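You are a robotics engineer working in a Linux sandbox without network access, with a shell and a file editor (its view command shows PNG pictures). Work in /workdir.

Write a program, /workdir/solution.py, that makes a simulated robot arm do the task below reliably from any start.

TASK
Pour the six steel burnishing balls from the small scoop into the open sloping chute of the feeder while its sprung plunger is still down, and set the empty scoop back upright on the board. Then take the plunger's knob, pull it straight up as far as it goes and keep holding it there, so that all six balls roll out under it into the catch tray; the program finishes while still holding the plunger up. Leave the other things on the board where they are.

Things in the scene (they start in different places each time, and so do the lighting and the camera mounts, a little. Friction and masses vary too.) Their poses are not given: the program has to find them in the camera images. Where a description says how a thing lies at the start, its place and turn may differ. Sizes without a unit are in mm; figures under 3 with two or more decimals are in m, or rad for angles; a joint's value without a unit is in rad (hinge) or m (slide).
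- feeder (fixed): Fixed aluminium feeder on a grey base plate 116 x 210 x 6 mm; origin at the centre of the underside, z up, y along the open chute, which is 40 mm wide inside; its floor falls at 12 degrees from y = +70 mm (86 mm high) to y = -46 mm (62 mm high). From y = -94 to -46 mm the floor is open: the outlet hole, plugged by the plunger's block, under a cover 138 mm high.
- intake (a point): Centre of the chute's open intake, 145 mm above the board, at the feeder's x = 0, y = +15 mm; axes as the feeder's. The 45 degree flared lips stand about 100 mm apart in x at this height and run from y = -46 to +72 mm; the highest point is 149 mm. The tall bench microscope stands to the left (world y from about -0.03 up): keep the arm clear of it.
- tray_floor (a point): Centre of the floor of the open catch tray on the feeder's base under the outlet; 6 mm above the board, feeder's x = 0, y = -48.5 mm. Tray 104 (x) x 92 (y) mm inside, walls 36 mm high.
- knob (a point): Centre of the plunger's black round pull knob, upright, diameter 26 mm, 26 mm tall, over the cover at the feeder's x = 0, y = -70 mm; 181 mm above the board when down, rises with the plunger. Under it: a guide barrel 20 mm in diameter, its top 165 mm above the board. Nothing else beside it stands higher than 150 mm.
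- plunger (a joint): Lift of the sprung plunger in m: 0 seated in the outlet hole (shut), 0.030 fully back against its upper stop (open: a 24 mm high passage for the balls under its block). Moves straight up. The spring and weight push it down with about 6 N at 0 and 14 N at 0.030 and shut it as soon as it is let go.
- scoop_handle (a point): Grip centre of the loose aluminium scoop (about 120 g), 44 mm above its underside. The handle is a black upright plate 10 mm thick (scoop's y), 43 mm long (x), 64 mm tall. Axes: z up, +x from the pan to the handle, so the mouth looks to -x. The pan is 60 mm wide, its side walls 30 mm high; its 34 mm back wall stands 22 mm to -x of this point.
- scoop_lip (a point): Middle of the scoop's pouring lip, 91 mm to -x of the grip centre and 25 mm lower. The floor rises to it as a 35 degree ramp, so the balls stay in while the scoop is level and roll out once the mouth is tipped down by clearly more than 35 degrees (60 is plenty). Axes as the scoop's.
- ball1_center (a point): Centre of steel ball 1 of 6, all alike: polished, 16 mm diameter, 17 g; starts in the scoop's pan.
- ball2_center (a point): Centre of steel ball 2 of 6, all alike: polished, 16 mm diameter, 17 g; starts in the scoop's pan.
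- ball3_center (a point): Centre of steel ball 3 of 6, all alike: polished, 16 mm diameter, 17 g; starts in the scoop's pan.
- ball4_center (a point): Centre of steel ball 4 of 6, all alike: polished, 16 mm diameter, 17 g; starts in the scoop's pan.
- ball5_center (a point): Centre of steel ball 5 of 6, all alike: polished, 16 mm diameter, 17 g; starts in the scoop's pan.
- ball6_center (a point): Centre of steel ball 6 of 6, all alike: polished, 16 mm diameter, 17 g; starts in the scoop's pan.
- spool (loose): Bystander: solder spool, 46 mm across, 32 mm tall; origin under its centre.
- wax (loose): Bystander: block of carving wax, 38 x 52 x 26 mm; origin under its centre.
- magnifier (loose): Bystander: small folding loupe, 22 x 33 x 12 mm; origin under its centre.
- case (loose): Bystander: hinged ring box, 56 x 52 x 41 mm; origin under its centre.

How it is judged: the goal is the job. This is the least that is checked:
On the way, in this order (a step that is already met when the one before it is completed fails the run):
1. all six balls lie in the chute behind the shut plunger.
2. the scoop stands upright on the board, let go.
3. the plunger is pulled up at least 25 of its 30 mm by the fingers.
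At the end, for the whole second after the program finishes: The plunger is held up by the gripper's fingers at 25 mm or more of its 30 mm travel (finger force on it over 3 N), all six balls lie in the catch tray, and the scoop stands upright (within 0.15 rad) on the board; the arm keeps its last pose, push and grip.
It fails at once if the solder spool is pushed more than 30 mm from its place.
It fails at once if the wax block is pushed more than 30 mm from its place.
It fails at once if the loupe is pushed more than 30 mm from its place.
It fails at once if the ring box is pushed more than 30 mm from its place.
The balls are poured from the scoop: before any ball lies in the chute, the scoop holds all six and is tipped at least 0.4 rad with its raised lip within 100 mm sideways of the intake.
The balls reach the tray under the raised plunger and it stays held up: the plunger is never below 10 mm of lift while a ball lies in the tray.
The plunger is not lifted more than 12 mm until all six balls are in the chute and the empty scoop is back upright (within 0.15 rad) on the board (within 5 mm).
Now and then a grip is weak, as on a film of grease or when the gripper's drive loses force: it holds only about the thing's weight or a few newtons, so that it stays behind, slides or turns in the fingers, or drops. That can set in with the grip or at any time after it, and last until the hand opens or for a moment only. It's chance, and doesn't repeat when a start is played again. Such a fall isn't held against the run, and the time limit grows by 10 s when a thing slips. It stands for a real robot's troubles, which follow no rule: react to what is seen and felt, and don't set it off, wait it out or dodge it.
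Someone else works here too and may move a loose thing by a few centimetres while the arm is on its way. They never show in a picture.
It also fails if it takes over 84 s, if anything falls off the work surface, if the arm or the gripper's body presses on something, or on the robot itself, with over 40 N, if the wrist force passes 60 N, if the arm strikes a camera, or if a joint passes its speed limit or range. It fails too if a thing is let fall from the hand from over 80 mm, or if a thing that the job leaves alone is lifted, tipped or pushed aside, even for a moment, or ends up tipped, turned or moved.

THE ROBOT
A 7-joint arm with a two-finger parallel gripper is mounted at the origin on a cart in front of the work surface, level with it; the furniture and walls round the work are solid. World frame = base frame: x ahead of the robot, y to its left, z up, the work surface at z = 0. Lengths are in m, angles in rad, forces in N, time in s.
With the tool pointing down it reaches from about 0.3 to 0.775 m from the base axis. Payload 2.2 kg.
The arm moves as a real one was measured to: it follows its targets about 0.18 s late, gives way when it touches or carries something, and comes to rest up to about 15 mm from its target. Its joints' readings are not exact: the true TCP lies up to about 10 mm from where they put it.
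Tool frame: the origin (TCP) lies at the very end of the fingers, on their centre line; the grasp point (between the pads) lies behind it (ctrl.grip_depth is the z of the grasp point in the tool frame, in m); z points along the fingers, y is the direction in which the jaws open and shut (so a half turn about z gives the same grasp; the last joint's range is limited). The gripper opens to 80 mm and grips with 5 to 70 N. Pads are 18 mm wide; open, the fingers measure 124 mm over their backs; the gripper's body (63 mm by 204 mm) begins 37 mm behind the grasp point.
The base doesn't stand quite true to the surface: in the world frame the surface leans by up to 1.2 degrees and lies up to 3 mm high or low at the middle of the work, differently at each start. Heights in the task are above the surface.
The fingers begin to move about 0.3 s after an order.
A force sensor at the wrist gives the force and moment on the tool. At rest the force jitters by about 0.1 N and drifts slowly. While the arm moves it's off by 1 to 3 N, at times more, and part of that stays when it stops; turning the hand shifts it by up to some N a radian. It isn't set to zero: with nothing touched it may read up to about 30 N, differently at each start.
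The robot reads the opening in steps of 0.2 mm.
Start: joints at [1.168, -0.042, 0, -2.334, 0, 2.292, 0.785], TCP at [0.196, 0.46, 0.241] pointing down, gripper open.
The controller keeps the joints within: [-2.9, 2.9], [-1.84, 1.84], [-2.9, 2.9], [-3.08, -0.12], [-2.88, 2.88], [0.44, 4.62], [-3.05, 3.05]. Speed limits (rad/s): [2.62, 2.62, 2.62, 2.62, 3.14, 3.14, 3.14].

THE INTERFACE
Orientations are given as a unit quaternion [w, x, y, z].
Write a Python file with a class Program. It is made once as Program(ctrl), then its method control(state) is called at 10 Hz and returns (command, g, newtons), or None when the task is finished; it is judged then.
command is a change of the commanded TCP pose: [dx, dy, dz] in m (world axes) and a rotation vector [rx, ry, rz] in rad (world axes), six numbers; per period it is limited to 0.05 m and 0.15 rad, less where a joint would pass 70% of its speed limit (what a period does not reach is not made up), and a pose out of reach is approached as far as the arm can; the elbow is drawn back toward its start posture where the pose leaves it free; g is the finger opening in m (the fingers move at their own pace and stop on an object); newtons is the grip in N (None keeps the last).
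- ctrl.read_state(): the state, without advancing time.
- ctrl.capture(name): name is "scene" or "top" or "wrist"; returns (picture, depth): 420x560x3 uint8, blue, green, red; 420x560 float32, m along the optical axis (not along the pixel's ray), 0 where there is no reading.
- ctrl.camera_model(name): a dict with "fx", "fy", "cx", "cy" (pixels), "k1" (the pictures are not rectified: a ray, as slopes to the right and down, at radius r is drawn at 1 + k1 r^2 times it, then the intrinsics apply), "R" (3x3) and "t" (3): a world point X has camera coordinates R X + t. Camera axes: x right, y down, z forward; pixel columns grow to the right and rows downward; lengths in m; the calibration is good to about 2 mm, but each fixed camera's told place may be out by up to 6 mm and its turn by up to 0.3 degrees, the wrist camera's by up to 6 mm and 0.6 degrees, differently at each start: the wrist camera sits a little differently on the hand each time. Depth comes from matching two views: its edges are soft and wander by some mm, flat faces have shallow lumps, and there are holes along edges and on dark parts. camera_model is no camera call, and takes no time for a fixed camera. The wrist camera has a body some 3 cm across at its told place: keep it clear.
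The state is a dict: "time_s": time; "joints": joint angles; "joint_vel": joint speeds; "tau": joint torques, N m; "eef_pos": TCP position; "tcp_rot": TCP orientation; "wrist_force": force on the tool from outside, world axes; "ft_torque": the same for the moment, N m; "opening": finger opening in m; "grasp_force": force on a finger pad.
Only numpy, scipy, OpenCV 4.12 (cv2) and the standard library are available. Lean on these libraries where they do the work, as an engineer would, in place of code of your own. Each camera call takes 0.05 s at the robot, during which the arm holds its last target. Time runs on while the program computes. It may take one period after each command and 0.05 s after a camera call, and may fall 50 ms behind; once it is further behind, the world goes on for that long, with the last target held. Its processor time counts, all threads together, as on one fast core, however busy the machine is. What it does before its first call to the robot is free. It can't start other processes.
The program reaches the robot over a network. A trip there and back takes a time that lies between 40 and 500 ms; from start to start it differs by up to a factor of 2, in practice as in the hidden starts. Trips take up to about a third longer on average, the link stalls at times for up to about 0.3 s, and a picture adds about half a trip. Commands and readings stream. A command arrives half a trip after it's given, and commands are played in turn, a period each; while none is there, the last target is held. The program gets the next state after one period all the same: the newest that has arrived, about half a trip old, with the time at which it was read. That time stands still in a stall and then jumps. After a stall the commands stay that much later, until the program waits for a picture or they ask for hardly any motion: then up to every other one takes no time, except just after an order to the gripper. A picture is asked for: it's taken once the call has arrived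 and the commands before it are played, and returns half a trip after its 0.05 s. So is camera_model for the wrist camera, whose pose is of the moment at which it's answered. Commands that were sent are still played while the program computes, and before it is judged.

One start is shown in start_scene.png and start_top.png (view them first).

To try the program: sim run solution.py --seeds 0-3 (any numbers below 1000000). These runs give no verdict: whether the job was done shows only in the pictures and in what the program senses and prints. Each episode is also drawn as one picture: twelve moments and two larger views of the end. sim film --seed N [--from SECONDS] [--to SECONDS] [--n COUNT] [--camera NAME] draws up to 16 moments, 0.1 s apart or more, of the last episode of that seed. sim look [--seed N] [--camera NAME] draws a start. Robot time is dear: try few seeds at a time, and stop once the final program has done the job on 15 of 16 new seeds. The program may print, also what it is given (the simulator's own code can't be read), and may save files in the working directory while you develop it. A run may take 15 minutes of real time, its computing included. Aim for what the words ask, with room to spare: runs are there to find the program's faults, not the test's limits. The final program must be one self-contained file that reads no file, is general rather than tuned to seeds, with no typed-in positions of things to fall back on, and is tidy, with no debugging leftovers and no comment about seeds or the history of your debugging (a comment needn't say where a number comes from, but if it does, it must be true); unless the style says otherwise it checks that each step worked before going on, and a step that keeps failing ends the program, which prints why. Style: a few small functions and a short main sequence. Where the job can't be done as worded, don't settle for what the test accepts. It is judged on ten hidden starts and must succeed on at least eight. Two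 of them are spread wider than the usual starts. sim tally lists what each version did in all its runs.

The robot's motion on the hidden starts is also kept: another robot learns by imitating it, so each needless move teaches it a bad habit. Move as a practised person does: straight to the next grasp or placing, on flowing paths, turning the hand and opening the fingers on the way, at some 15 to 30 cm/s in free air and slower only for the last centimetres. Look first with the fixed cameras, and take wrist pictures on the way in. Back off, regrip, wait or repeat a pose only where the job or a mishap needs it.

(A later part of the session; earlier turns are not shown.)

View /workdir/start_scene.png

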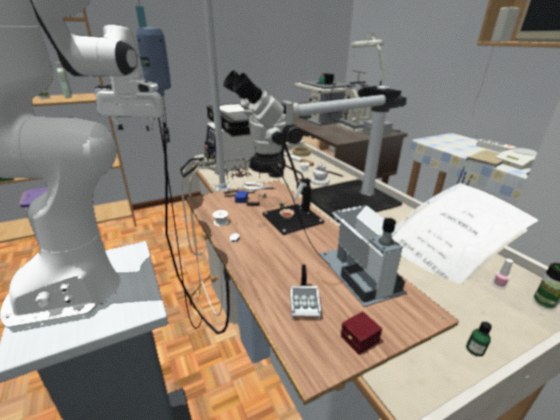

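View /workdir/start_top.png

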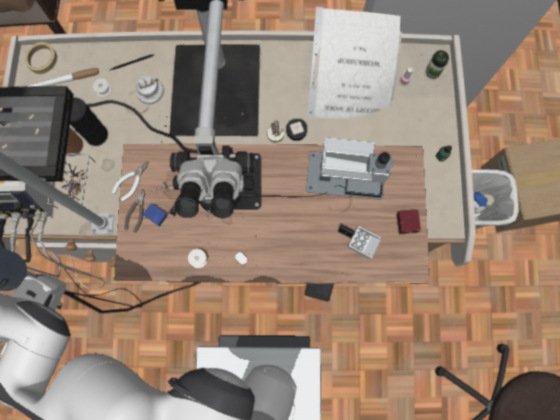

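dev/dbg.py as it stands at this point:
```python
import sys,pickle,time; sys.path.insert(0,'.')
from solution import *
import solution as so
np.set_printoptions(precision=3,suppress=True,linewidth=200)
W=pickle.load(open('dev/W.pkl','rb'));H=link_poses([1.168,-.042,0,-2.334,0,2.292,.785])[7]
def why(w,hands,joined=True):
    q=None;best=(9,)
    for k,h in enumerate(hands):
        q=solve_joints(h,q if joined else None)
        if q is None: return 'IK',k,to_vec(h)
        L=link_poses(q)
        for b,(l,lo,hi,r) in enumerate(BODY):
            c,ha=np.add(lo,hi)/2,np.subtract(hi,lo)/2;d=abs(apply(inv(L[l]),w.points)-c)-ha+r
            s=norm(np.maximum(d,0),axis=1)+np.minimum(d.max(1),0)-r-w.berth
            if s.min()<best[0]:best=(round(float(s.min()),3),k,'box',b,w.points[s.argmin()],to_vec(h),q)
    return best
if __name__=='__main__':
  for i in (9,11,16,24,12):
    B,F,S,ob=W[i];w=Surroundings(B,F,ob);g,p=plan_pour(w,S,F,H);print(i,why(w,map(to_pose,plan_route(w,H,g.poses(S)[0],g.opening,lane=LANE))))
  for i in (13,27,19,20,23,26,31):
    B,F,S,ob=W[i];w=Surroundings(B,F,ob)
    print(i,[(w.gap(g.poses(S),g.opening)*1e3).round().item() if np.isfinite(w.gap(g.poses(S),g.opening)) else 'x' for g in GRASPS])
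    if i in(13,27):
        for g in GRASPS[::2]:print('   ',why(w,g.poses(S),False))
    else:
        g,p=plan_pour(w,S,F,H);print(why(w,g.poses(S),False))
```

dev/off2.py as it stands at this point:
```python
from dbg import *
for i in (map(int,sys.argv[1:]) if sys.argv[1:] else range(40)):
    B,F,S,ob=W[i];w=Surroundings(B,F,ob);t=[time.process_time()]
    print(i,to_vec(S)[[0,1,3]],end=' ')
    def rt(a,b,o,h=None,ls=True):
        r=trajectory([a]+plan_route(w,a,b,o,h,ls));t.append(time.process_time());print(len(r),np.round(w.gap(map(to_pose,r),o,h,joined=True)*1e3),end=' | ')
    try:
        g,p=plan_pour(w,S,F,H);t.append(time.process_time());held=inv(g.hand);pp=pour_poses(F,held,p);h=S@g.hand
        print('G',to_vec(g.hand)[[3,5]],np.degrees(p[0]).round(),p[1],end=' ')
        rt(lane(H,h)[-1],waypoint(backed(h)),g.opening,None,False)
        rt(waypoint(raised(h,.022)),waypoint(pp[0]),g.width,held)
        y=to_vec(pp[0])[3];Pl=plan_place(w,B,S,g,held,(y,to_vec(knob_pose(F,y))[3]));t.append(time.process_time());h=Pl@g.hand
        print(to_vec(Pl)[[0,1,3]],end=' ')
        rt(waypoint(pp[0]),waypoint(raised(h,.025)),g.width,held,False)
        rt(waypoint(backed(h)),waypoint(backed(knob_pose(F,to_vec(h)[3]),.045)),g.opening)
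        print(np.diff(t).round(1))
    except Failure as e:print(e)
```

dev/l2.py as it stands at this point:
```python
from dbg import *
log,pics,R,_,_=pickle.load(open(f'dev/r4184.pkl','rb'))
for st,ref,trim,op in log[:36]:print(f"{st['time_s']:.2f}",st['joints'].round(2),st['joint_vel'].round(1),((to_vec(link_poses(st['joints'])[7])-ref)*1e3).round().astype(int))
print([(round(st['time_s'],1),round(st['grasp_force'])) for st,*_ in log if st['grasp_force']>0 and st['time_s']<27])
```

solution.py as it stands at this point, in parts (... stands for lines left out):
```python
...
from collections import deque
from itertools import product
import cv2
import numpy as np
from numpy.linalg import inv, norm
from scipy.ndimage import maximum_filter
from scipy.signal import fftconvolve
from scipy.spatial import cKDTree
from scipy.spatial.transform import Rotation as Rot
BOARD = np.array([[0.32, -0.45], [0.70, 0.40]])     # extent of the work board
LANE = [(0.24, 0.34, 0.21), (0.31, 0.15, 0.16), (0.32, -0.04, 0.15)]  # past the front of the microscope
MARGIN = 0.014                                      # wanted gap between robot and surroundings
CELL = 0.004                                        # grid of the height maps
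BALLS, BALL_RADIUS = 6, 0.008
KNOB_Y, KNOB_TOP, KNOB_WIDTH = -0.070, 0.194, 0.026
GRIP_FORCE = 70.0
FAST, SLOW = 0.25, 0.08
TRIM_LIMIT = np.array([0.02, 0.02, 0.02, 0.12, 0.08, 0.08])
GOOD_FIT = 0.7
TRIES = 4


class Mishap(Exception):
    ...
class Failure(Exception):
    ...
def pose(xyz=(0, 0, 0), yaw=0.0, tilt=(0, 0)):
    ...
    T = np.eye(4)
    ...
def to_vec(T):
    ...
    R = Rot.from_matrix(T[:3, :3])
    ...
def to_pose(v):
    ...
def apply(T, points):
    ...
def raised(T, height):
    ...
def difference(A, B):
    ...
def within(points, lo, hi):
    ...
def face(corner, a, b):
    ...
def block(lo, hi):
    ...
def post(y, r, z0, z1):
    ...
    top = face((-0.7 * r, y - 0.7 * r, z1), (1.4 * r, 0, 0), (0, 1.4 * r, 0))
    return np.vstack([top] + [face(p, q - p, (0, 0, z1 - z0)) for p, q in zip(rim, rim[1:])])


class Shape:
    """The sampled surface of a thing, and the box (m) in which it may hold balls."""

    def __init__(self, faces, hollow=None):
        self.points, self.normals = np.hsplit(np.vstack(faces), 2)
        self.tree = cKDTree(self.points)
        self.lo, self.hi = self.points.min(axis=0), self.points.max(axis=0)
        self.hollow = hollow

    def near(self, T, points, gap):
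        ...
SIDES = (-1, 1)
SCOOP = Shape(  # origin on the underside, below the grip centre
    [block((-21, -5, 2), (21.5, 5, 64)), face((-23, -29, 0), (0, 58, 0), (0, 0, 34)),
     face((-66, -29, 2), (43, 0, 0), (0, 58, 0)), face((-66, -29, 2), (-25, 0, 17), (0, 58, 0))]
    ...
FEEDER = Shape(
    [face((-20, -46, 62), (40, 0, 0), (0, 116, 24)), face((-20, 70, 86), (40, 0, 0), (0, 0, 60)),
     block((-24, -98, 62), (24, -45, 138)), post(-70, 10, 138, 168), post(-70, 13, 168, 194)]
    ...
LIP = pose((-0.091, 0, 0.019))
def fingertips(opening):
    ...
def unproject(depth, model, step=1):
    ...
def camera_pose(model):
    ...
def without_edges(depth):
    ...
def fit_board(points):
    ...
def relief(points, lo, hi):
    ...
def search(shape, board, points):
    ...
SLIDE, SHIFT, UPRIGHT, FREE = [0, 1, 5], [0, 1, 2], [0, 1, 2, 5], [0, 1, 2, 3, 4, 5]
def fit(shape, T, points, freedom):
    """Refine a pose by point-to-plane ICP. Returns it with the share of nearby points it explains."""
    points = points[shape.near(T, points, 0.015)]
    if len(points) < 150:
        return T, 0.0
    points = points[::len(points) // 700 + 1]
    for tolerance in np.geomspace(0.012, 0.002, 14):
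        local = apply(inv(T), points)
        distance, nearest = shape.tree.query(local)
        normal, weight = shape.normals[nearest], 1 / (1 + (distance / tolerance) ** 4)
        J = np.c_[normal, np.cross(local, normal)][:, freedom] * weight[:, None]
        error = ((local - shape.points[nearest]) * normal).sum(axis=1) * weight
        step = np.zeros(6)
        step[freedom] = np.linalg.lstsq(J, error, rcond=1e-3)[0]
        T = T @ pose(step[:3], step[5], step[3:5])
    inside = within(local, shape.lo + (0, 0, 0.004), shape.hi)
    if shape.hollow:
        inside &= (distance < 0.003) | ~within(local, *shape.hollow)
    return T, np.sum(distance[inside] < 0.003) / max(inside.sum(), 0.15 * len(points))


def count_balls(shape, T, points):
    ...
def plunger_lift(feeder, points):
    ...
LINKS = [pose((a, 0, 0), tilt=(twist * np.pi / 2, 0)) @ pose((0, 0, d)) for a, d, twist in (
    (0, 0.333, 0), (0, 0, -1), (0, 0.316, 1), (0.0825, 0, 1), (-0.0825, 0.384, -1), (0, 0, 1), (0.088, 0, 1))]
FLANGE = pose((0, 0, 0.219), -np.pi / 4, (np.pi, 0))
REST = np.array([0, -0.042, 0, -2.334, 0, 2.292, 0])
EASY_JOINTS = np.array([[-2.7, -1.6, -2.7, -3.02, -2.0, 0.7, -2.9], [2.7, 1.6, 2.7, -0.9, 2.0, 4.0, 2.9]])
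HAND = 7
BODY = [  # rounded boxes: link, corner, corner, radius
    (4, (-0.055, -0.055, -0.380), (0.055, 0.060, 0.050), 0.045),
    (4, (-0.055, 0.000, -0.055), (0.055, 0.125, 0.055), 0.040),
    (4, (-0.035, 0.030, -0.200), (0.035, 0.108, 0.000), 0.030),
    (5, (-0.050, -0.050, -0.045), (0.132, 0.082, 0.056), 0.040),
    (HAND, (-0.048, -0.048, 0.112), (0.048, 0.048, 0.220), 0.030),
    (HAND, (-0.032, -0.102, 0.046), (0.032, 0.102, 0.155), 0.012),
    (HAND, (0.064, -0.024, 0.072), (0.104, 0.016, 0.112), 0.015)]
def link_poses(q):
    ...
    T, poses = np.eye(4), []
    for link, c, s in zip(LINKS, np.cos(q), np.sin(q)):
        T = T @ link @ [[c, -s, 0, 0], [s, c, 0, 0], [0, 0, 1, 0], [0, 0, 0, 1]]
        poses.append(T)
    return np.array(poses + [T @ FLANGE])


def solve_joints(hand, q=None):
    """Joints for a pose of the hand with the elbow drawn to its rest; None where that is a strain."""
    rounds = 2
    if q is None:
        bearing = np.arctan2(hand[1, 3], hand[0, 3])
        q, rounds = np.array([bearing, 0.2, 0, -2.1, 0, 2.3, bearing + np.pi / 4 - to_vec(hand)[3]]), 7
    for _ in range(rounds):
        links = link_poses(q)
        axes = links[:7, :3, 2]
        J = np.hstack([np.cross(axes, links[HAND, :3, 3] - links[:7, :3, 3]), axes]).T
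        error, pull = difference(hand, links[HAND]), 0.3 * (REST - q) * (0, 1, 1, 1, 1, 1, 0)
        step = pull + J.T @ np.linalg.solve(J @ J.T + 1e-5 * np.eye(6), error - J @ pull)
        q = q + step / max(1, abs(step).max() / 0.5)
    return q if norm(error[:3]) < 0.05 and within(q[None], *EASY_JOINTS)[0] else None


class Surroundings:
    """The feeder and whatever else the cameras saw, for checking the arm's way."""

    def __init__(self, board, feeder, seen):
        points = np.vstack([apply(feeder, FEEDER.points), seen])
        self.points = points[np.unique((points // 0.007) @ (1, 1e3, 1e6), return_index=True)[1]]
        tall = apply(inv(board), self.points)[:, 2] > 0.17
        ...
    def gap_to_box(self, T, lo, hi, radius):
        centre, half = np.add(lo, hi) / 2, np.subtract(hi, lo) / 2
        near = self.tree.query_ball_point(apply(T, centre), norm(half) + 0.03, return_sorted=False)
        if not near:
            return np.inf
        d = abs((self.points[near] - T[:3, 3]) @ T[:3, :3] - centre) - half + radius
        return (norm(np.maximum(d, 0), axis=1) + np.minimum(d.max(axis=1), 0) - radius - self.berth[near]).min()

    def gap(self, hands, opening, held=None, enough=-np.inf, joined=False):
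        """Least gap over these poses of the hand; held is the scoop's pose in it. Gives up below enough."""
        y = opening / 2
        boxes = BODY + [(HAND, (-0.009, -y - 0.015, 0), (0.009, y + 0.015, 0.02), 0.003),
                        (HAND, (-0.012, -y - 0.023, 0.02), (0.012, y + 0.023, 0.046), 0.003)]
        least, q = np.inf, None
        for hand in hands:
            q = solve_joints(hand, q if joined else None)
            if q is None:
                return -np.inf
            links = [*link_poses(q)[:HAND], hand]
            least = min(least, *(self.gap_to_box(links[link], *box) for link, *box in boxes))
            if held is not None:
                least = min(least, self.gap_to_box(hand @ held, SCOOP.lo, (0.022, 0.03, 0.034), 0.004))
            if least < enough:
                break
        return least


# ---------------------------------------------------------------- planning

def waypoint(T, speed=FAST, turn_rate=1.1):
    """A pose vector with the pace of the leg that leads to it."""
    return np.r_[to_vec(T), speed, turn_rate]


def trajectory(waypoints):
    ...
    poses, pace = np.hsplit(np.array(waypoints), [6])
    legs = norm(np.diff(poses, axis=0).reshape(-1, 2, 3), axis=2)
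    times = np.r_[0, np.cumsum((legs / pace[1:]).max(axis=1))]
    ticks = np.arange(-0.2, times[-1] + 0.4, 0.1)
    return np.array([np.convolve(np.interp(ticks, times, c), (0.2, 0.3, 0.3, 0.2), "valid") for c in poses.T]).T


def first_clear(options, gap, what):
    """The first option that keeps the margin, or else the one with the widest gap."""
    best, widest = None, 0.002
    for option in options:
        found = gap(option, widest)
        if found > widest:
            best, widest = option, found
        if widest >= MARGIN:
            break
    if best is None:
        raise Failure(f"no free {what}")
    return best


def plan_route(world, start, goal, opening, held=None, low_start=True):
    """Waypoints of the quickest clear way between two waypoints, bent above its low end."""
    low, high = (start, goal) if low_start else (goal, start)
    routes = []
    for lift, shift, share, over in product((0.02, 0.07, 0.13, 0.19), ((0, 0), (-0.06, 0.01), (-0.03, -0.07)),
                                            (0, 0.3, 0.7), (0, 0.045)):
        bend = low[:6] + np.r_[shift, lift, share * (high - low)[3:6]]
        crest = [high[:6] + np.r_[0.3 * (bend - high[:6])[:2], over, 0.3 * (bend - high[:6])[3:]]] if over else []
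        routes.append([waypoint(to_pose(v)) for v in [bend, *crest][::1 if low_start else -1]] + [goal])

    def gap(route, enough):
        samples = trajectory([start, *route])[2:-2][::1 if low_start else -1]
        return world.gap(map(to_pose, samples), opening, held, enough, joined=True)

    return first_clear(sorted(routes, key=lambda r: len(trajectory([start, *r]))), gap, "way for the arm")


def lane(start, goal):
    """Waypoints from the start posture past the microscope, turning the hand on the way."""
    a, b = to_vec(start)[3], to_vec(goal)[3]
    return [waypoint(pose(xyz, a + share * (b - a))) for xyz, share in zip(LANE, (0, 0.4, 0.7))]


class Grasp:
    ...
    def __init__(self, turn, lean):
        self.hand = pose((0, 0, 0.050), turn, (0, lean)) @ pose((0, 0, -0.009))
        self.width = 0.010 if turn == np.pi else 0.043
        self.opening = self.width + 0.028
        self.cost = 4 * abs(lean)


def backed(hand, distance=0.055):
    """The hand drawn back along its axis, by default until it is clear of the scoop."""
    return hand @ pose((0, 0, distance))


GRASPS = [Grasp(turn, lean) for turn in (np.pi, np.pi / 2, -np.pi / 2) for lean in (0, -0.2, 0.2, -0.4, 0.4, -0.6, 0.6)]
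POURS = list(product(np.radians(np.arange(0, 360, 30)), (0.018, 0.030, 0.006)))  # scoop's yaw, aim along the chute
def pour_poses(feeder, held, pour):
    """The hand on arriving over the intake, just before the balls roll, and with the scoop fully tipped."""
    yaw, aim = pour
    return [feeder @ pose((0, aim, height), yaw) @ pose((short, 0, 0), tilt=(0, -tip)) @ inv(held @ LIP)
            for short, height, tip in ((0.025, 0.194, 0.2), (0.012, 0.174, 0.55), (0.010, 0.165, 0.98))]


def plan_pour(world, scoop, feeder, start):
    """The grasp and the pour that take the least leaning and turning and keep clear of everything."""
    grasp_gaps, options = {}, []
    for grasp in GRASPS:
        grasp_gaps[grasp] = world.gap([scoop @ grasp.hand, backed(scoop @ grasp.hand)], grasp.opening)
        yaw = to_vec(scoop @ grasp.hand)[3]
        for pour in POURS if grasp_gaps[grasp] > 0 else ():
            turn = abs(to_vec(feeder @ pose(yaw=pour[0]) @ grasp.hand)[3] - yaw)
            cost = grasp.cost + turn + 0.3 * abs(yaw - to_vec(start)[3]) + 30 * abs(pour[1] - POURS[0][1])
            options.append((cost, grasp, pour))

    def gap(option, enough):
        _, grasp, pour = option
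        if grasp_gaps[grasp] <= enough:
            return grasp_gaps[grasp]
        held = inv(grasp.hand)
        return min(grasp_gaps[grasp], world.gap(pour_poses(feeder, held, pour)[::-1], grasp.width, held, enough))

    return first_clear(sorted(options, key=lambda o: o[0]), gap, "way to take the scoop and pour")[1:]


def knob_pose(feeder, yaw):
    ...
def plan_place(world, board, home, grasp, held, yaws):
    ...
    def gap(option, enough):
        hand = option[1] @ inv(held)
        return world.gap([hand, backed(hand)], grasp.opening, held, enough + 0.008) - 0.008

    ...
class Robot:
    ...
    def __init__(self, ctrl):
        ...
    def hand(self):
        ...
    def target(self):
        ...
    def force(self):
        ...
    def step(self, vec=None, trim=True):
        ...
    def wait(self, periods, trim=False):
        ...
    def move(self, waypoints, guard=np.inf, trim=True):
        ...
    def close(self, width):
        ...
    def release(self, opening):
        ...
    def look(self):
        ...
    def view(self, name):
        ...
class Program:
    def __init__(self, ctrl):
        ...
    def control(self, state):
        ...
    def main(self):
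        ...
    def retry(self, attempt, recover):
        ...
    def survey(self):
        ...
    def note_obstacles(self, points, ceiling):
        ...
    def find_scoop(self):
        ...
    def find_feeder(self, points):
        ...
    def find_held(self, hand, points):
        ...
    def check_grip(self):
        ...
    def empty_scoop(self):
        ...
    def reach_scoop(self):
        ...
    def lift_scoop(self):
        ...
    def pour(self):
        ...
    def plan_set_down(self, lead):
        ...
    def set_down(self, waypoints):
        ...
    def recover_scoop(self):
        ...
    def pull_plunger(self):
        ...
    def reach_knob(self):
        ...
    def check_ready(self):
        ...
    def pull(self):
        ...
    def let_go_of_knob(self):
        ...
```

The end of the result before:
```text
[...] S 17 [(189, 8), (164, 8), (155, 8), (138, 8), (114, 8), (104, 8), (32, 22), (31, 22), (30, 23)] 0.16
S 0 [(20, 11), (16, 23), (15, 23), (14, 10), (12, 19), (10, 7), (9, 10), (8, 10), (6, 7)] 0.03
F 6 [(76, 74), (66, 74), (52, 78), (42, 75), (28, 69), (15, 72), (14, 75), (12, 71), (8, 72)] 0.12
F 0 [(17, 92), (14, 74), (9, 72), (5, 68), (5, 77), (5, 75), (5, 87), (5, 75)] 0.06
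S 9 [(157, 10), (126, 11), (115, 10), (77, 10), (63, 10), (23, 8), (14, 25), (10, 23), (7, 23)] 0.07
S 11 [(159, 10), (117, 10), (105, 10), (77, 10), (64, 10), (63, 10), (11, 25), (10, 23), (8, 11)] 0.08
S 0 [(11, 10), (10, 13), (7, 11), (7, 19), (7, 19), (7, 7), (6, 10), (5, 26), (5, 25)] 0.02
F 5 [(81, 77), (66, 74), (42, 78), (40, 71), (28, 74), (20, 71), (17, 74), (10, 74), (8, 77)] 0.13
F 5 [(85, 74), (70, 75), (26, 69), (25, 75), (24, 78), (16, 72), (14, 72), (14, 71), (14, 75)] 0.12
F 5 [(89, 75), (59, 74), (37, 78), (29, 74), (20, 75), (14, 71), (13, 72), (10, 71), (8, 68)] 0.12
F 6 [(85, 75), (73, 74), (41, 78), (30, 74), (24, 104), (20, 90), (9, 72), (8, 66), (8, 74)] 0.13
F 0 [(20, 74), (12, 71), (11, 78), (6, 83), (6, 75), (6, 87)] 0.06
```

```bash
cd /workdir; cat > dev/ns.py <<'E'
from dbg import *
import importlib; x1=pickle.load(open('dev/x1.pkl','rb'))[0]
runs=[[(st,) for st,c in x1[:200]]]+[pickle.load(open(f'dev/r{t}.pkl','rb'))[0][:170] for t in(4184,1236)]
Q0=np.array([1.168,-.042,0,-2.334,0,2.292,.785])
def jac(q):
    l=link_poses(q);a=l[:7,:3,2];return np.hstack([np.cross(a,l[7,:3,3]-l[:7,:3,3]),a]).T
X=[];Y=[]
for r in runs:
    for a,b in zip(r,r[1:]):
        dt=b[0]['time_s']-a[0]['time_s']
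        if not .08<dt<.12:continue
        q=(a[0]['joints']+b[0]['joints'])/2;n=np.linalg.svd(jac(q))[2][-1];n*=np.sign(n[0])
        X.append(n*(Q0-q));Y.append(n@(b[0]['joints']-a[0]['joints'])/dt)
X=np.array(X);Y=np.array(Y)
c=np.linalg.lstsq(X,Y,rcond=None)[0];print(c,np.std(Y),np.std(Y-X@c))
for m in([0,1,1,1,1,1,0],[0,0,1,0,0,0,0],[0,0,1,0,1,0,0]):
  x=X@m;k=x@Y/(x@x);print(m,k,np.std(Y-k*x))
x=X@[0,1,1,1,1,1,0];o=np.argsort(x)
for ch in np.array_split(o,22):print(x[ch].mean().round(2),Y[ch].mean().round(2),Y[ch].std().round(2))
E
python3 dev/ns.py
```

```text
[-0.009 -1.242  0.744 12.274  0.241 -3.061 -0.036] 0.13018085786373373 0.07450007375034745
[0, 1, 1, 1, 1, 1, 0] 0.4393726442469288 0.09559665389344507
[0, 0, 1, 0, 0, 0, 0] 0.5742844485041159 0.09993497358219676
[0, 0, 1, 0, 1, 0, 0] 0.4532601561716721 0.0967940323414561
-0.74 -0.33 0.33
-0.55 -0.19 0.2
-0.46 -0.2 0.13
-0.38 -0.16 0.12
-0.31 -0.13 0.07
-0.25 -0.13 0.06
-0.21 -0.13 0.05
-0.17 -0.09 0.04
-0.14 -0.08 0.02
-0.12 -0.06 0.03
-0.1 -0.07 0.02
-0.08 -0.04 0.02
-0.07 -0.03 0.02
-0.06 -0.03 0.03
-0.05 -0.03 0.01
-0.04 -0.02 0.02
-0.03 -0.01 0.01
-0.01 -0.01 0.03
0.01 0.01 0.02
0.03 0.02 0.02
0.05 0.02 0.03
0.1 0.06 0.06
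```

```bash
cd /workdir; python3 - <<'E'
s=open('solution.py').read()
def rep(a,b,new):
    global s
    i=s.index(a);j=s.index(b,i);s=s[:i]+new+s[j:]
def sub(a,b):
    global s
    assert a in s,a
    s=s.replace(a,b)
rep('def solve_joints','class Surroundings','''def step_joints(q, hand, relax=0.05):
    """The joints one period on, as the controller moves them: least motion, the elbow relaxing toward its rest."""
    for pull in (relax * (REST - q) * (0, 1, 1, 1, 1, 1, 0), np.zeros(7)):
        links = link_poses(q)
        axes = links[:7, :3, 2]
        J = np.hstack([np.cross(axes, links[HAND, :3, 3] - links[:7, :3, 3]), axes]).T
        step = pull + J.T @ np.linalg.solve(J @ J.T + 1e-5 * np.eye(6), difference(hand, links[HAND]) - J @ pull)
        q = q + step / max(1, abs(step).max() / 0.5)
    return q


def follow_joints(q, vecs):
    for vec in vecs:
        q = step_joints(q, to_pose(vec))
        yield q


def rest_joints(hand):
    """The joints at a pose of the hand once the elbow has relaxed."""
    bearing = np.arctan2(hand[1, 3], hand[0, 3])
    q = np.array([bearing, 0.2, 0, -2.1, 0, 2.3, bearing + np.pi / 4 - to_vec(hand)[3]])
    for _ in range(4):
        q = step_joints(q, hand, 0.5)
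    return q


''')
rep('    def gap(self, hands','# ---------------------------------------------------------------- planning','''    def gap(self, postures, opening, held=None, enough=-np.inf):
        """Least gap over these joint postures; held is the scoop's pose in the hand. Gives up below enough."""
        y = opening / 2
        boxes = BODY + [(HAND, (-0.009, -y - 0.015, 0), (0.009, y + 0.015, 0.02), 0.003),
                        (HAND, (-0.012, -y - 0.023, 0.02), (0.012, y + 0.023, 0.046), 0.003)]
        least = np.inf
        for q in postures:
            if not within(q[None], *EASY_JOINTS)[0]:
                return -np.inf
            links = link_poses(q)
            least = min(least, *(self.gap_to_box(links[link], *box) for link, *box in boxes))
            if held is not None:  # the pan may dip closer, into the intake
                least = min(least, self.gap_to_box(links[HAND] @ held, SCOOP.lo, (0.022, 0.03, 0.03), 0.002) + 0.007)
            if least < enough:
                break
        return least


''')
rep('def plan_route','def lane','''def plan_route(world, joints, lead, goal, opening, held=None):
    """Continue the lead's waypoints by the quickest clear way to the goal, bent above its lower end."""
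    *_, joints = follow_joints(joints, trajectory(lead))
    start = lead[-1]
    order = 1 if start[2] < goal[2] else -1
    low, high = (start[:6], goal[:6])[::order]
    routes = []
    for lift, shift, share, over in product((0.02, 0.07, 0.13, 0.19), ((0, 0), (-0.06, 0.01), (-0.03, -0.07)),
                                            (0, 0.3, 0.7), (0, 0.045)):
        bend = low + np.r_[shift, lift, share * (high - low)[3:]]
        crest = [high + np.r_[0.3 * (bend - high)[:2], over, 0.3 * (bend - high)[3:]]] if over else []
        routes.append([np.r_[v, FAST, TURN_RATE] for v in [bend, *crest][::order]] + [goal])

    def gap(route, enough):
        return world.gap(follow_joints(joints, trajectory([start, *route])[2:-2]), opening, held, enough)

    routes.sort(key=lambda route: len(trajectory([start, *route])))
    return lead + first_clear(routes, gap, "way for the arm")


''')
sub("turn_rate=1.1","turn_rate=TURN_RATE");sub("FAST, SLOW = 0.25, 0.08","FAST, SLOW, TURN_RATE = 0.25, 0.08, 1.1")
sub('''    return [waypoint(pose(xyz, a + share''','''    return [waypoint(start)] + [waypoint(pose(xyz, a + share''')
sub('def first_clear','''def paced(vecs, joints):
    """The same trajectory, slowed where a joint would come near its speed limit."""
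    steps = np.diff(list(follow_joints(joints, vecs)), axis=0)
    stretch = np.maximum(1, maximum_filter((abs(steps) / JOINT_STEP).max(axis=1), 3))
    times = np.r_[0, np.cumsum(stretch)]
    return np.array([np.interp(np.arange(0, times[-1] + 1), times, c) for c in vecs.T]).T


def first_clear''')
sub("HAND = 7\n","JOINT_STEP = 0.05 * np.array([2.62, 2.62, 2.62, 2.62, 3.14, 3.14, 3.14])  # per period: half the speed limit\nHAND = 7\n")
rep('POURS = ','def plan_pour','''POURS = list(product(np.radians([0, 20, -20, 40, -40, 180, 200, 160, 220, 140]), (0.024, 0.010)))  # scoop's yaw, aim


def pour_poses(feeder, held, pour):
    """The hand on arriving at the intake, as the balls are about to roll, and with the scoop fully tipped.

    The scoop pours across the chute with its lip down between the flared sides, so that the balls' fall is short.
    """
    yaw, aim = pour
    return [feeder @ pose((0, aim, height), yaw) @ pose((short, 0, 0), tilt=(0, -tip)) @ inv(held @ LIP)
            for short, height, tip in ((0.025, 0.186, 0.25), (0, 0.150, 0.62), (0, 0.143, 0.96))]


''')
sub("world.gap([scoop @ grasp.hand, backed(scoop @ grasp.hand)], grasp.opening)","world.gap(map(rest_joints, (scoop @ grasp.hand, backed(scoop @ grasp.hand))), grasp.opening)")
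sub('''        return min(grasp_gaps[grasp], world.gap(pour_poses(feeder, held, pour)[::-1], grasp.width, held, enough))''','''        postures = map(rest_joints, pour_poses(feeder, held, pour)[::-1])
        return min(grasp_gaps[grasp], world.gap(postures, grasp.width, held, enough))''')
sub("world.gap([hand, backed(hand)], grasp.opening, held, enough + 0.008) - 0.008","world.gap(map(rest_joints, (hand, backed(hand))), grasp.opening, held, enough + 0.012) - 0.012")
sub("distance=0.055","distance=0.06")
rep("    for tolerance in np.geomspace","        J = np.c_","""    for tolerance in np.geomspace(0.012, 0.002, 14):
        local = apply(inv(T), points)
        distance, nearest = shape.tree.query(local)
        maybe_ball = within(local, *shape.hollow)
        normal, weight = shape.normals[nearest], 1 / (1 + (distance / np.where(maybe_ball, 0.002, tolerance)) ** 4)
""")
sub('''    if shape.hollow:
        inside &= (distance < 0.003) | ~within(local, *shape.hollow)
''','''    inside &= (distance < 0.003) | ~maybe_ball
''')
sub("hollow=None","hollow=np.zeros((2, 3))")
open('solution.py','w').write(s)
E
cat > dev/dbg.py <<'E'
import sys,pickle,time; sys.path.insert(0,'.')
from solution import *
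import solution as so
np.set_printoptions(precision=3,suppress=True,linewidth=200)
W=pickle.load(open('dev/W.pkl','rb'));Q0=np.array([1.168,-.042,0,-2.334,0,2.292,.785]);H=link_poses(Q0)[7]
E
cat > dev/off2.py <<'E'
from dbg import *
for i in (map(int,sys.argv[1:]) if sys.argv[1:] else range(40)):
    B,F,S,ob=W[i];w=Surroundings(B,F,ob);t=[time.process_time()];q=Q0
    print(i,to_vec(S)[[0,1,3]],end=' ')
    def rt(lead,b,o,h=None,tail=[]):
        global q
        r=trajectory(plan_route(w,q,lead,b,o,h)+tail);t.append(time.process_time());n=len(r);r=paced(r,q);Q=list(follow_joints(q,r));q=Q[-1];print(n,len(r),np.round(w.gap(Q,o,h)*1e3),end=' | ')
    try:
        g,p=plan_pour(w,S,F,H);t.append(time.process_time());held=inv(g.hand);pp=pour_poses(F,held,p);h=S@g.hand
        print('G',to_vec(g.hand)[[3,5]],np.degrees(p[0]).round(),p[1],end=' ')
        rt(lane(H,h),waypoint(backed(h),.2),g.opening,None,[waypoint(h,.04)])
        rt([waypoint(h),waypoint(raised(h,.022),.02)],waypoint(pp[0]),g.width,held,[waypoint(pp[1],.15,.7),waypoint(pp[2],.1,.45)])
        y=to_vec(pp[0])[3];Pl=plan_place(w,B,S,g,held,(y,to_vec(knob_pose(F,y))[3]));t.append(time.process_time());h=Pl@g.hand
        rt([waypoint(x) for x in pp[::-1]],waypoint(raised(h,.025)),g.width,held,[waypoint(h)])
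        rt([waypoint(h),waypoint(backed(h))],waypoint(backed(knob_pose(F,to_vec(h)[3]),.045)),g.opening)
        print(np.diff(t).round(1))
    except Failure as e:print(e)
E
export OMP_NUM_THREADS=1 OPENBLAS_NUM_THREADS=1; python3 dev/off2.py
cat > dev/pg.py <<'E'
from dbg import *
w=Surroundings(np.eye(4),np.eye(4),np.zeros((0,3)));w.points=FEEDER.points;w.tree=FEEDER.tree;w.berth=np.zeros(len(w.points))
for p in POURS[:10]:
    V=[waypoint(T,.1,.45) for T in pour_poses(np.eye(4),np.eye(4),p)]
    print(np.degrees(p[0]).round(),p[1],np.array([w.gap_to_box(to_pose(v),SCOOP.lo,(.022,.03,.03),.002)*1e3 for v in trajectory(V)[::2]]).round())
log,pics,R,models,mount=pickle.load(open('dev/r4184.pkl','rb'))
for n,(im,dep),st in pics:
    if n=='wrist' and 9<st['opening']*1e3<11:
        P=apply(mount,unproject(dep,models['wrist'],2));y=st['opening']/2;P=P[~within(np.c_[P[:,0],abs(P[:,1]),P[:,2]],(-.016,y-.002,-.004),(.016,y+.03,.06))]
        T0=inv(GRASPS[0].hand);o=[]
        for sw in(0,.15,.3,-.15):
            pv=pose((0,0,.05));T,q=fit(SCOOP,T0@pv@pose(tilt=(0,-sw))@inv(pv),P,FREE);o+=[round(float(q),2),(difference(T,T0)[[0,2,4]]*1e3).round()]
        print(round(st['time_s'],1),*o)
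E
python3 dev/pg.py
```

```text
0 [ 0.369 -0.229  2.052] G [-1.571  0.   ] 180.0 0.024 49 49 35.0 | 40 40 19.0 | 20 22 19.0 | 18 18 23.0 | [0.2 0.  0.1 0.1 0.1 0.1]
1 [ 0.358 -0.244  2.716] G [-1.571  0.   ] 200.0 0.024 49 49 23.0 | 39 39 15.0 | 21 22 15.0 | 17 17 16.0 | [0.2 0.  0.1 0.1 0.  0.1]
2 [ 0.503 -0.125  0.703] G [1.571 0.2  ] 20.0 0.024 48 48 3.0 | 43 46 5.0 | 26 35 15.0 | 18 18 14.0 | [0.2 0.  0.3 0.1 0.2 0.1]
3 [ 0.482 -0.24  -0.745] G [3.142 0.   ] -20.0 0.024 51 52 18.0 | 42 42 14.0 | 25 27 14.0 | 16 16 17.0 | [0.2 0.  0.2 0.1 0.1 0.1]
4 [ 0.436 -0.172 -1.571] G [3.142 0.   ] -20.0 0.024 48 48 25.0 | 44 44 14.0 | 27 29 14.0 | 18 18 19.0 | [0.2 0.  0.2 0.1 0.2 0.1]
5 [ 0.406 -0.199 -1.736] G [-1.571  0.   ] 180.0 0.024 49 52 -inf | 39 41 -inf | 23 24 -inf | 15 15 -inf | [0.2 0.  0.1 0.1 0.1 0.1]
6 [ 0.426 -0.334 -1.754] G [3.142 0.   ] -20.0 0.024 53 53 18.0 | 43 43 15.0 | 26 28 15.0 | 15 15 16.0 | [0.2 0.  0.1 0.1 0.1 0.1]
7 [ 0.449 -0.205  0.237] G [1.571 0.   ] 20.0 0.024 49 49 20.0 | 43 43 14.0 | 27 31 15.0 | 17 17 14.0 | [0.1 0.  0.2 0.1 0.1 0.1]
8 [ 0.429 -0.258  0.855] G [-1.571  0.   ] 20.0 0.024 51 51 29.0 | 45 46 15.0 | 28 35 15.0 | 16 16 16.0 | [0.2 0.  0.2 0.1 0.1 0.1]
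9 [ 0.385 -0.25  -1.83 ] G [3.142 0.   ] -20.0 0.024 50 50 22.0 | 44 44 15.0 | 28 31 15.0 | 17 17 17.0 | [0.2 0.  0.1 0.1 0.1 0.1]
10 [ 0.406 -0.154  2.772] G [ 3.142 -0.2  ] 180.0 0.024 46 46 33.0 | 38 38 19.0 | 20 23 19.0 | 19 19 15.0 | [0.3 0.  0.2 0.1 0.  0.1]
11 [ 0.401 -0.282 -2.068] G [3.142 0.   ] 180.0 0.024 51 51 34.0 | 39 39 19.0 | 21 23 19.0 | 17 17 14.0 | [0.2 0.  0.1 0.1 0.  0.1]
12 [ 0.476 -0.301 -0.317] G [ 1.571 -0.4  ] -20.0 0.024 53 55 15.0 | 46 50 -inf | 29 39 -inf | 15 15 16.0 | [0.2 0.  0.5 0.1 0.2 0.1]
13 [ 0.498 -0.063  0.858] no free way to take the scoop and pour
14 [ 0.497 -0.224  1.321] G [1.571 0.   ] 0.0 0.024 51 53 28.0 | 42 46 17.0 | 26 36 19.0 | 16 16 18.0 | [0.2 0.  0.1 0.3 0.1 0.1]
15 [ 0.39  -0.194  2.807] G [-1.571  0.   ] 200.0 0.024 48 48 24.0 | 39 39 15.0 | 22 23 15.0 | 18 18 16.0 | [0.2 0.  0.2 0.1 0.1 0.1]
16 [ 0.428 -0.18  -1.425] G [3.142 0.   ] -20.0 0.024 48 48 14.0 | 43 43 15.0 | 26 30 15.0 | 18 18 19.0 | [0.2 0.  0.2 0.1 0.1 0.1]
17 [ 0.442 -0.129  2.358] G [-1.571  0.   ] 20.0 0.024 47 47 15.0 | 47 47 15.0 | 27 31 13.0 | 21 21 23.0 | [0.3 0.  0.2 0.1 0.  0.2]
18 [ 0.518 -0.33   1.455] G [-1.571 -0.4  ] 160.0 0.024 54 55 14.0 | 43 43 14.0 | 26 28 14.0 | 15 15 16.0 | [0.3 0.  0.2 0.1 0.2 0.1]
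19 [ 0.443 -0.084 -1.456] G [3.142 0.   ] 0.0 0.024 49 49 2.0 | 45 51 -inf | 29 38 12.0 | 17 17 14.0 | [0.2 0.1 0.3 0.4 0.2 0.1]
20 [ 0.468 -0.179  1.507] G [1.571 0.   ] 0.0 0.024 49 51 -inf | 42 47 -inf | 26 39 -inf | 16 16 18.0 | [0.2 0.  0.1 0.3 0.1 0.1]
21 [ 0.472 -0.157  3.194] G [-1.571  0.2  ] 200.0 0.024 48 48 26.0 | 38 38 14.0 | 22 22 15.0 | 18 18 18.0 | [0.2 0.  0.2 0.1 0.1 0.1]
22 [ 0.42  -0.197  0.625] G [-1.571  0.   ] 20.0 0.024 48 48 27.0 | 44 44 3.0 | 28 34 3.0 | 18 18 23.0 | [0.2 0.  0.2 0.1 0.1 0.1]
23 [ 0.449 -0.12   0.951] G [-1.571 -0.4  ] 160.0 0.024 47 56 -inf | 45 69 -inf | 21 22 15.0 | 17 17 23.0 | [0.4 0.  0.1 0.1 0.1 0.1]
24 [ 0.458 -0.191  0.066] G [3.142 0.   ] -20.0 0.024 no free way for the arm
25 [ 0.449 -0.199  0.224] G [1.571 0.4  ] 20.0 0.024 48 48 18.0 | 44 44 9.0 | 27 29 15.0 | 17 20 14.0 | [0.2 0.  0.2 0.1 0.1 0.1]
26 [ 0.456 -0.282 -0.731] G [-1.571  0.   ] 20.0 0.024 58 58 23.0 | 45 46 15.0 | 29 35 15.0 | 17 17 23.0 | [0.2 0.  0.2 0.1 0.  0.1]
27 [ 0.515 -0.079  2.579] G [-1.571 -0.6  ] 20.0 0.024 49 59 19.0 | no free way for the arm
28 [ 0.414 -0.26  -1.877] G [ 3.142 -0.2  ] 200.0 0.024 51 52 26.0 | 38 40 16.0 | 22 23 16.0 | 19 19 23.0 | [0.3 0.  0.1 0.1 0.  0.1]
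29 [ 0.38  -0.218  1.326] G [-1.571  0.   ] 20.0 0.024 48 48 30.0 | 44 44 16.0 | 27 32 16.0 | 18 18 23.0 | [0.2 0.  0.1 0.1 0.1 0.1]
30 [ 0.46  -0.169  0.917] G [-1.571 -0.4  ] 160.0 0.024 48 56 -inf | 45 58 15.0 | 20 22 15.0 | 18 18 23.0 | [0.3 0.  0.1 0.1 0.  0.1]
31 [ 0.474 -0.303 -0.951] G [ 1.571 -0.4  ] -20.0 0.024 53 55 20.0 | 42 42 15.0 | 27 32 15.0 | 18 18 23.0 | [0.2 0.  0.1 0.3 0.1 0.1]
32 [ 0.424 -0.19   2.519] G [-1.571  0.2  ] 200.0 0.024 48 48 27.0 | 39 39 15.0 | 22 23 15.0 | 18 18 17.0 | [0.3 0.  0.2 0.1 0.1 0.1]
33 [ 0.498 -0.398 -1.52 ] G [3.142 0.   ] 180.0 0.01 57 57 29.0 | 43 44 19.0 | 27 29 12.0 | 17 17 18.0 | [0.3 0.  0.2 0.1 0.1 0.1]
34 [ 0.367 -0.334 -2.752] G [3.142 0.   ] 180.0 0.024 53 53 26.0 | 39 39 19.0 | 21 23 19.0 | 17 17 14.0 | [0.2 0.  0.1 0.1 0.  0.1]
35 [ 0.386 -0.248  3.228] G [-1.571  0.   ] 180.0 0.024 50 50 32.0 | 37 37 19.0 | 21 23 19.0 | 17 17 23.0 | [0.2 0.  0.1 0.1 0.  0.1]
36 [ 0.392 -0.19   1.689] G [-1.571  0.   ] 20.0 0.024 47 47 37.0 | 43 43 15.0 | 27 29 15.0 | 19 19 23.0 | [0.2 0.  0.1 0.1 0.1 0.1]
37 [ 0.364 -0.243 -2.764] G [ 3.142 -0.2  ] 200.0 0.024 49 50 32.0 | 38 38 15.0 | 22 24 15.0 | 17 17 16.0 | [0.3 0.  0.1 0.1 0.1 0.1]
38 [ 0.43  -0.308 -0.727] G [-1.571  0.   ] -20.0 0.024 58 58 30.0 | 45 45 15.0 | 33 35 15.0 | 18 18 23.0 | [0.2 0.  0.4 0.7 0.1 0.1]
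39 [ 0.374 -0.208  3.124] G [-1.571  0.   ] 200.0 0.024 48 48 30.0 | 37 37 15.0 | 21 22 15.0 | 18 18 19.0 | [0.2 0.  0.2 0.1 0.  0.1]
0.0 0.024 [23. 20. 16. 13. 12. 13. 15. 14. 13. 13.]
0.0 0.01 [23. 20. 16. 13. 12. 13. 15. 14. 13. 13.]
20.0 0.024 [22. 18. 13. 10.  8.  9.  9.  9.  8.  8.]
20.0 0.01 [22. 18. 13. 10.  8.  9. 10.  9.  8.  8.]
-20.0 0.024 [22. 18. 13. 10.  8.  8. 10.  9.  8.  7.]
-20.0 0.01 [22. 18. 13. 10.  8.  9. 10.  9.  8.  7.]
40.0 0.024 [21. 17. 12.  8.  6.  5.  6.  5.  4.  4.]
40.0 0.01 [21. 17. 13.  9.  7.  7.  6.  5.  4.  4.]
-40.0 0.024 [21. 17. 12.  9.  7.  6.  5.  4.  3.  3.]
-40.0 0.01 [19. 17. 12.  9.  7.  6.  5.  4.  4.  3.]
7.7 0.98 [ -3. -15. -10.] 0.97 [ -3. -16. -12.] 0.98 [ -3. -16. -10.] 0.93 [ -3.  -9. -13.]
7.8 0.98 [ -1. -21. -15.] 0.97 [ -1. -21. -10.] 0.98 [ -1. -21. -11.] 0.94 [ -1.  -8. -14.]
13.6 0.96 [-2. -9.  5.] 0.97 [-2. -9.  5.] 0.97 [-2. -8.  7.] 0.97 [-2. -8.  7.]
13.7 0.98 [-2. -8.  7.] 0.98 [-2. -8. 10.] 0.98 [-2. -8.  9.] 0.99 [-2. -9.  2.]
19.5 0.98 [-1. -7.  7.] 0.98 [-1. -7.  3.] 0.98 [-1. -7.  1.] 0.98 [-1. -7.  5.]
19.7 0.98 [-1. -7.  3.] 0.99 [-1. -7.  4.] 0.98 [-1. -7.  6.] 0.97 [-1. -7.  5.]
25.6 0.99 [-1. -6.  5.] 0.96 [-1. -6.  6.] 0.98 [-1. -6. 12.] 0.98 [-1. -6.  5.]
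28.1 0.99 [-0. -6. -2.] 0.99 [-1. -6.  1.] 0.99 [-1. -6.  3.] 0.99 [-1. -6.  2.]
30.9 0.99 [-1. -6.  3.] 0.99 [-1. -6.  4.] 0.99 [-1. -6.  5.] 0.99 [-1. -6.  4.]
```

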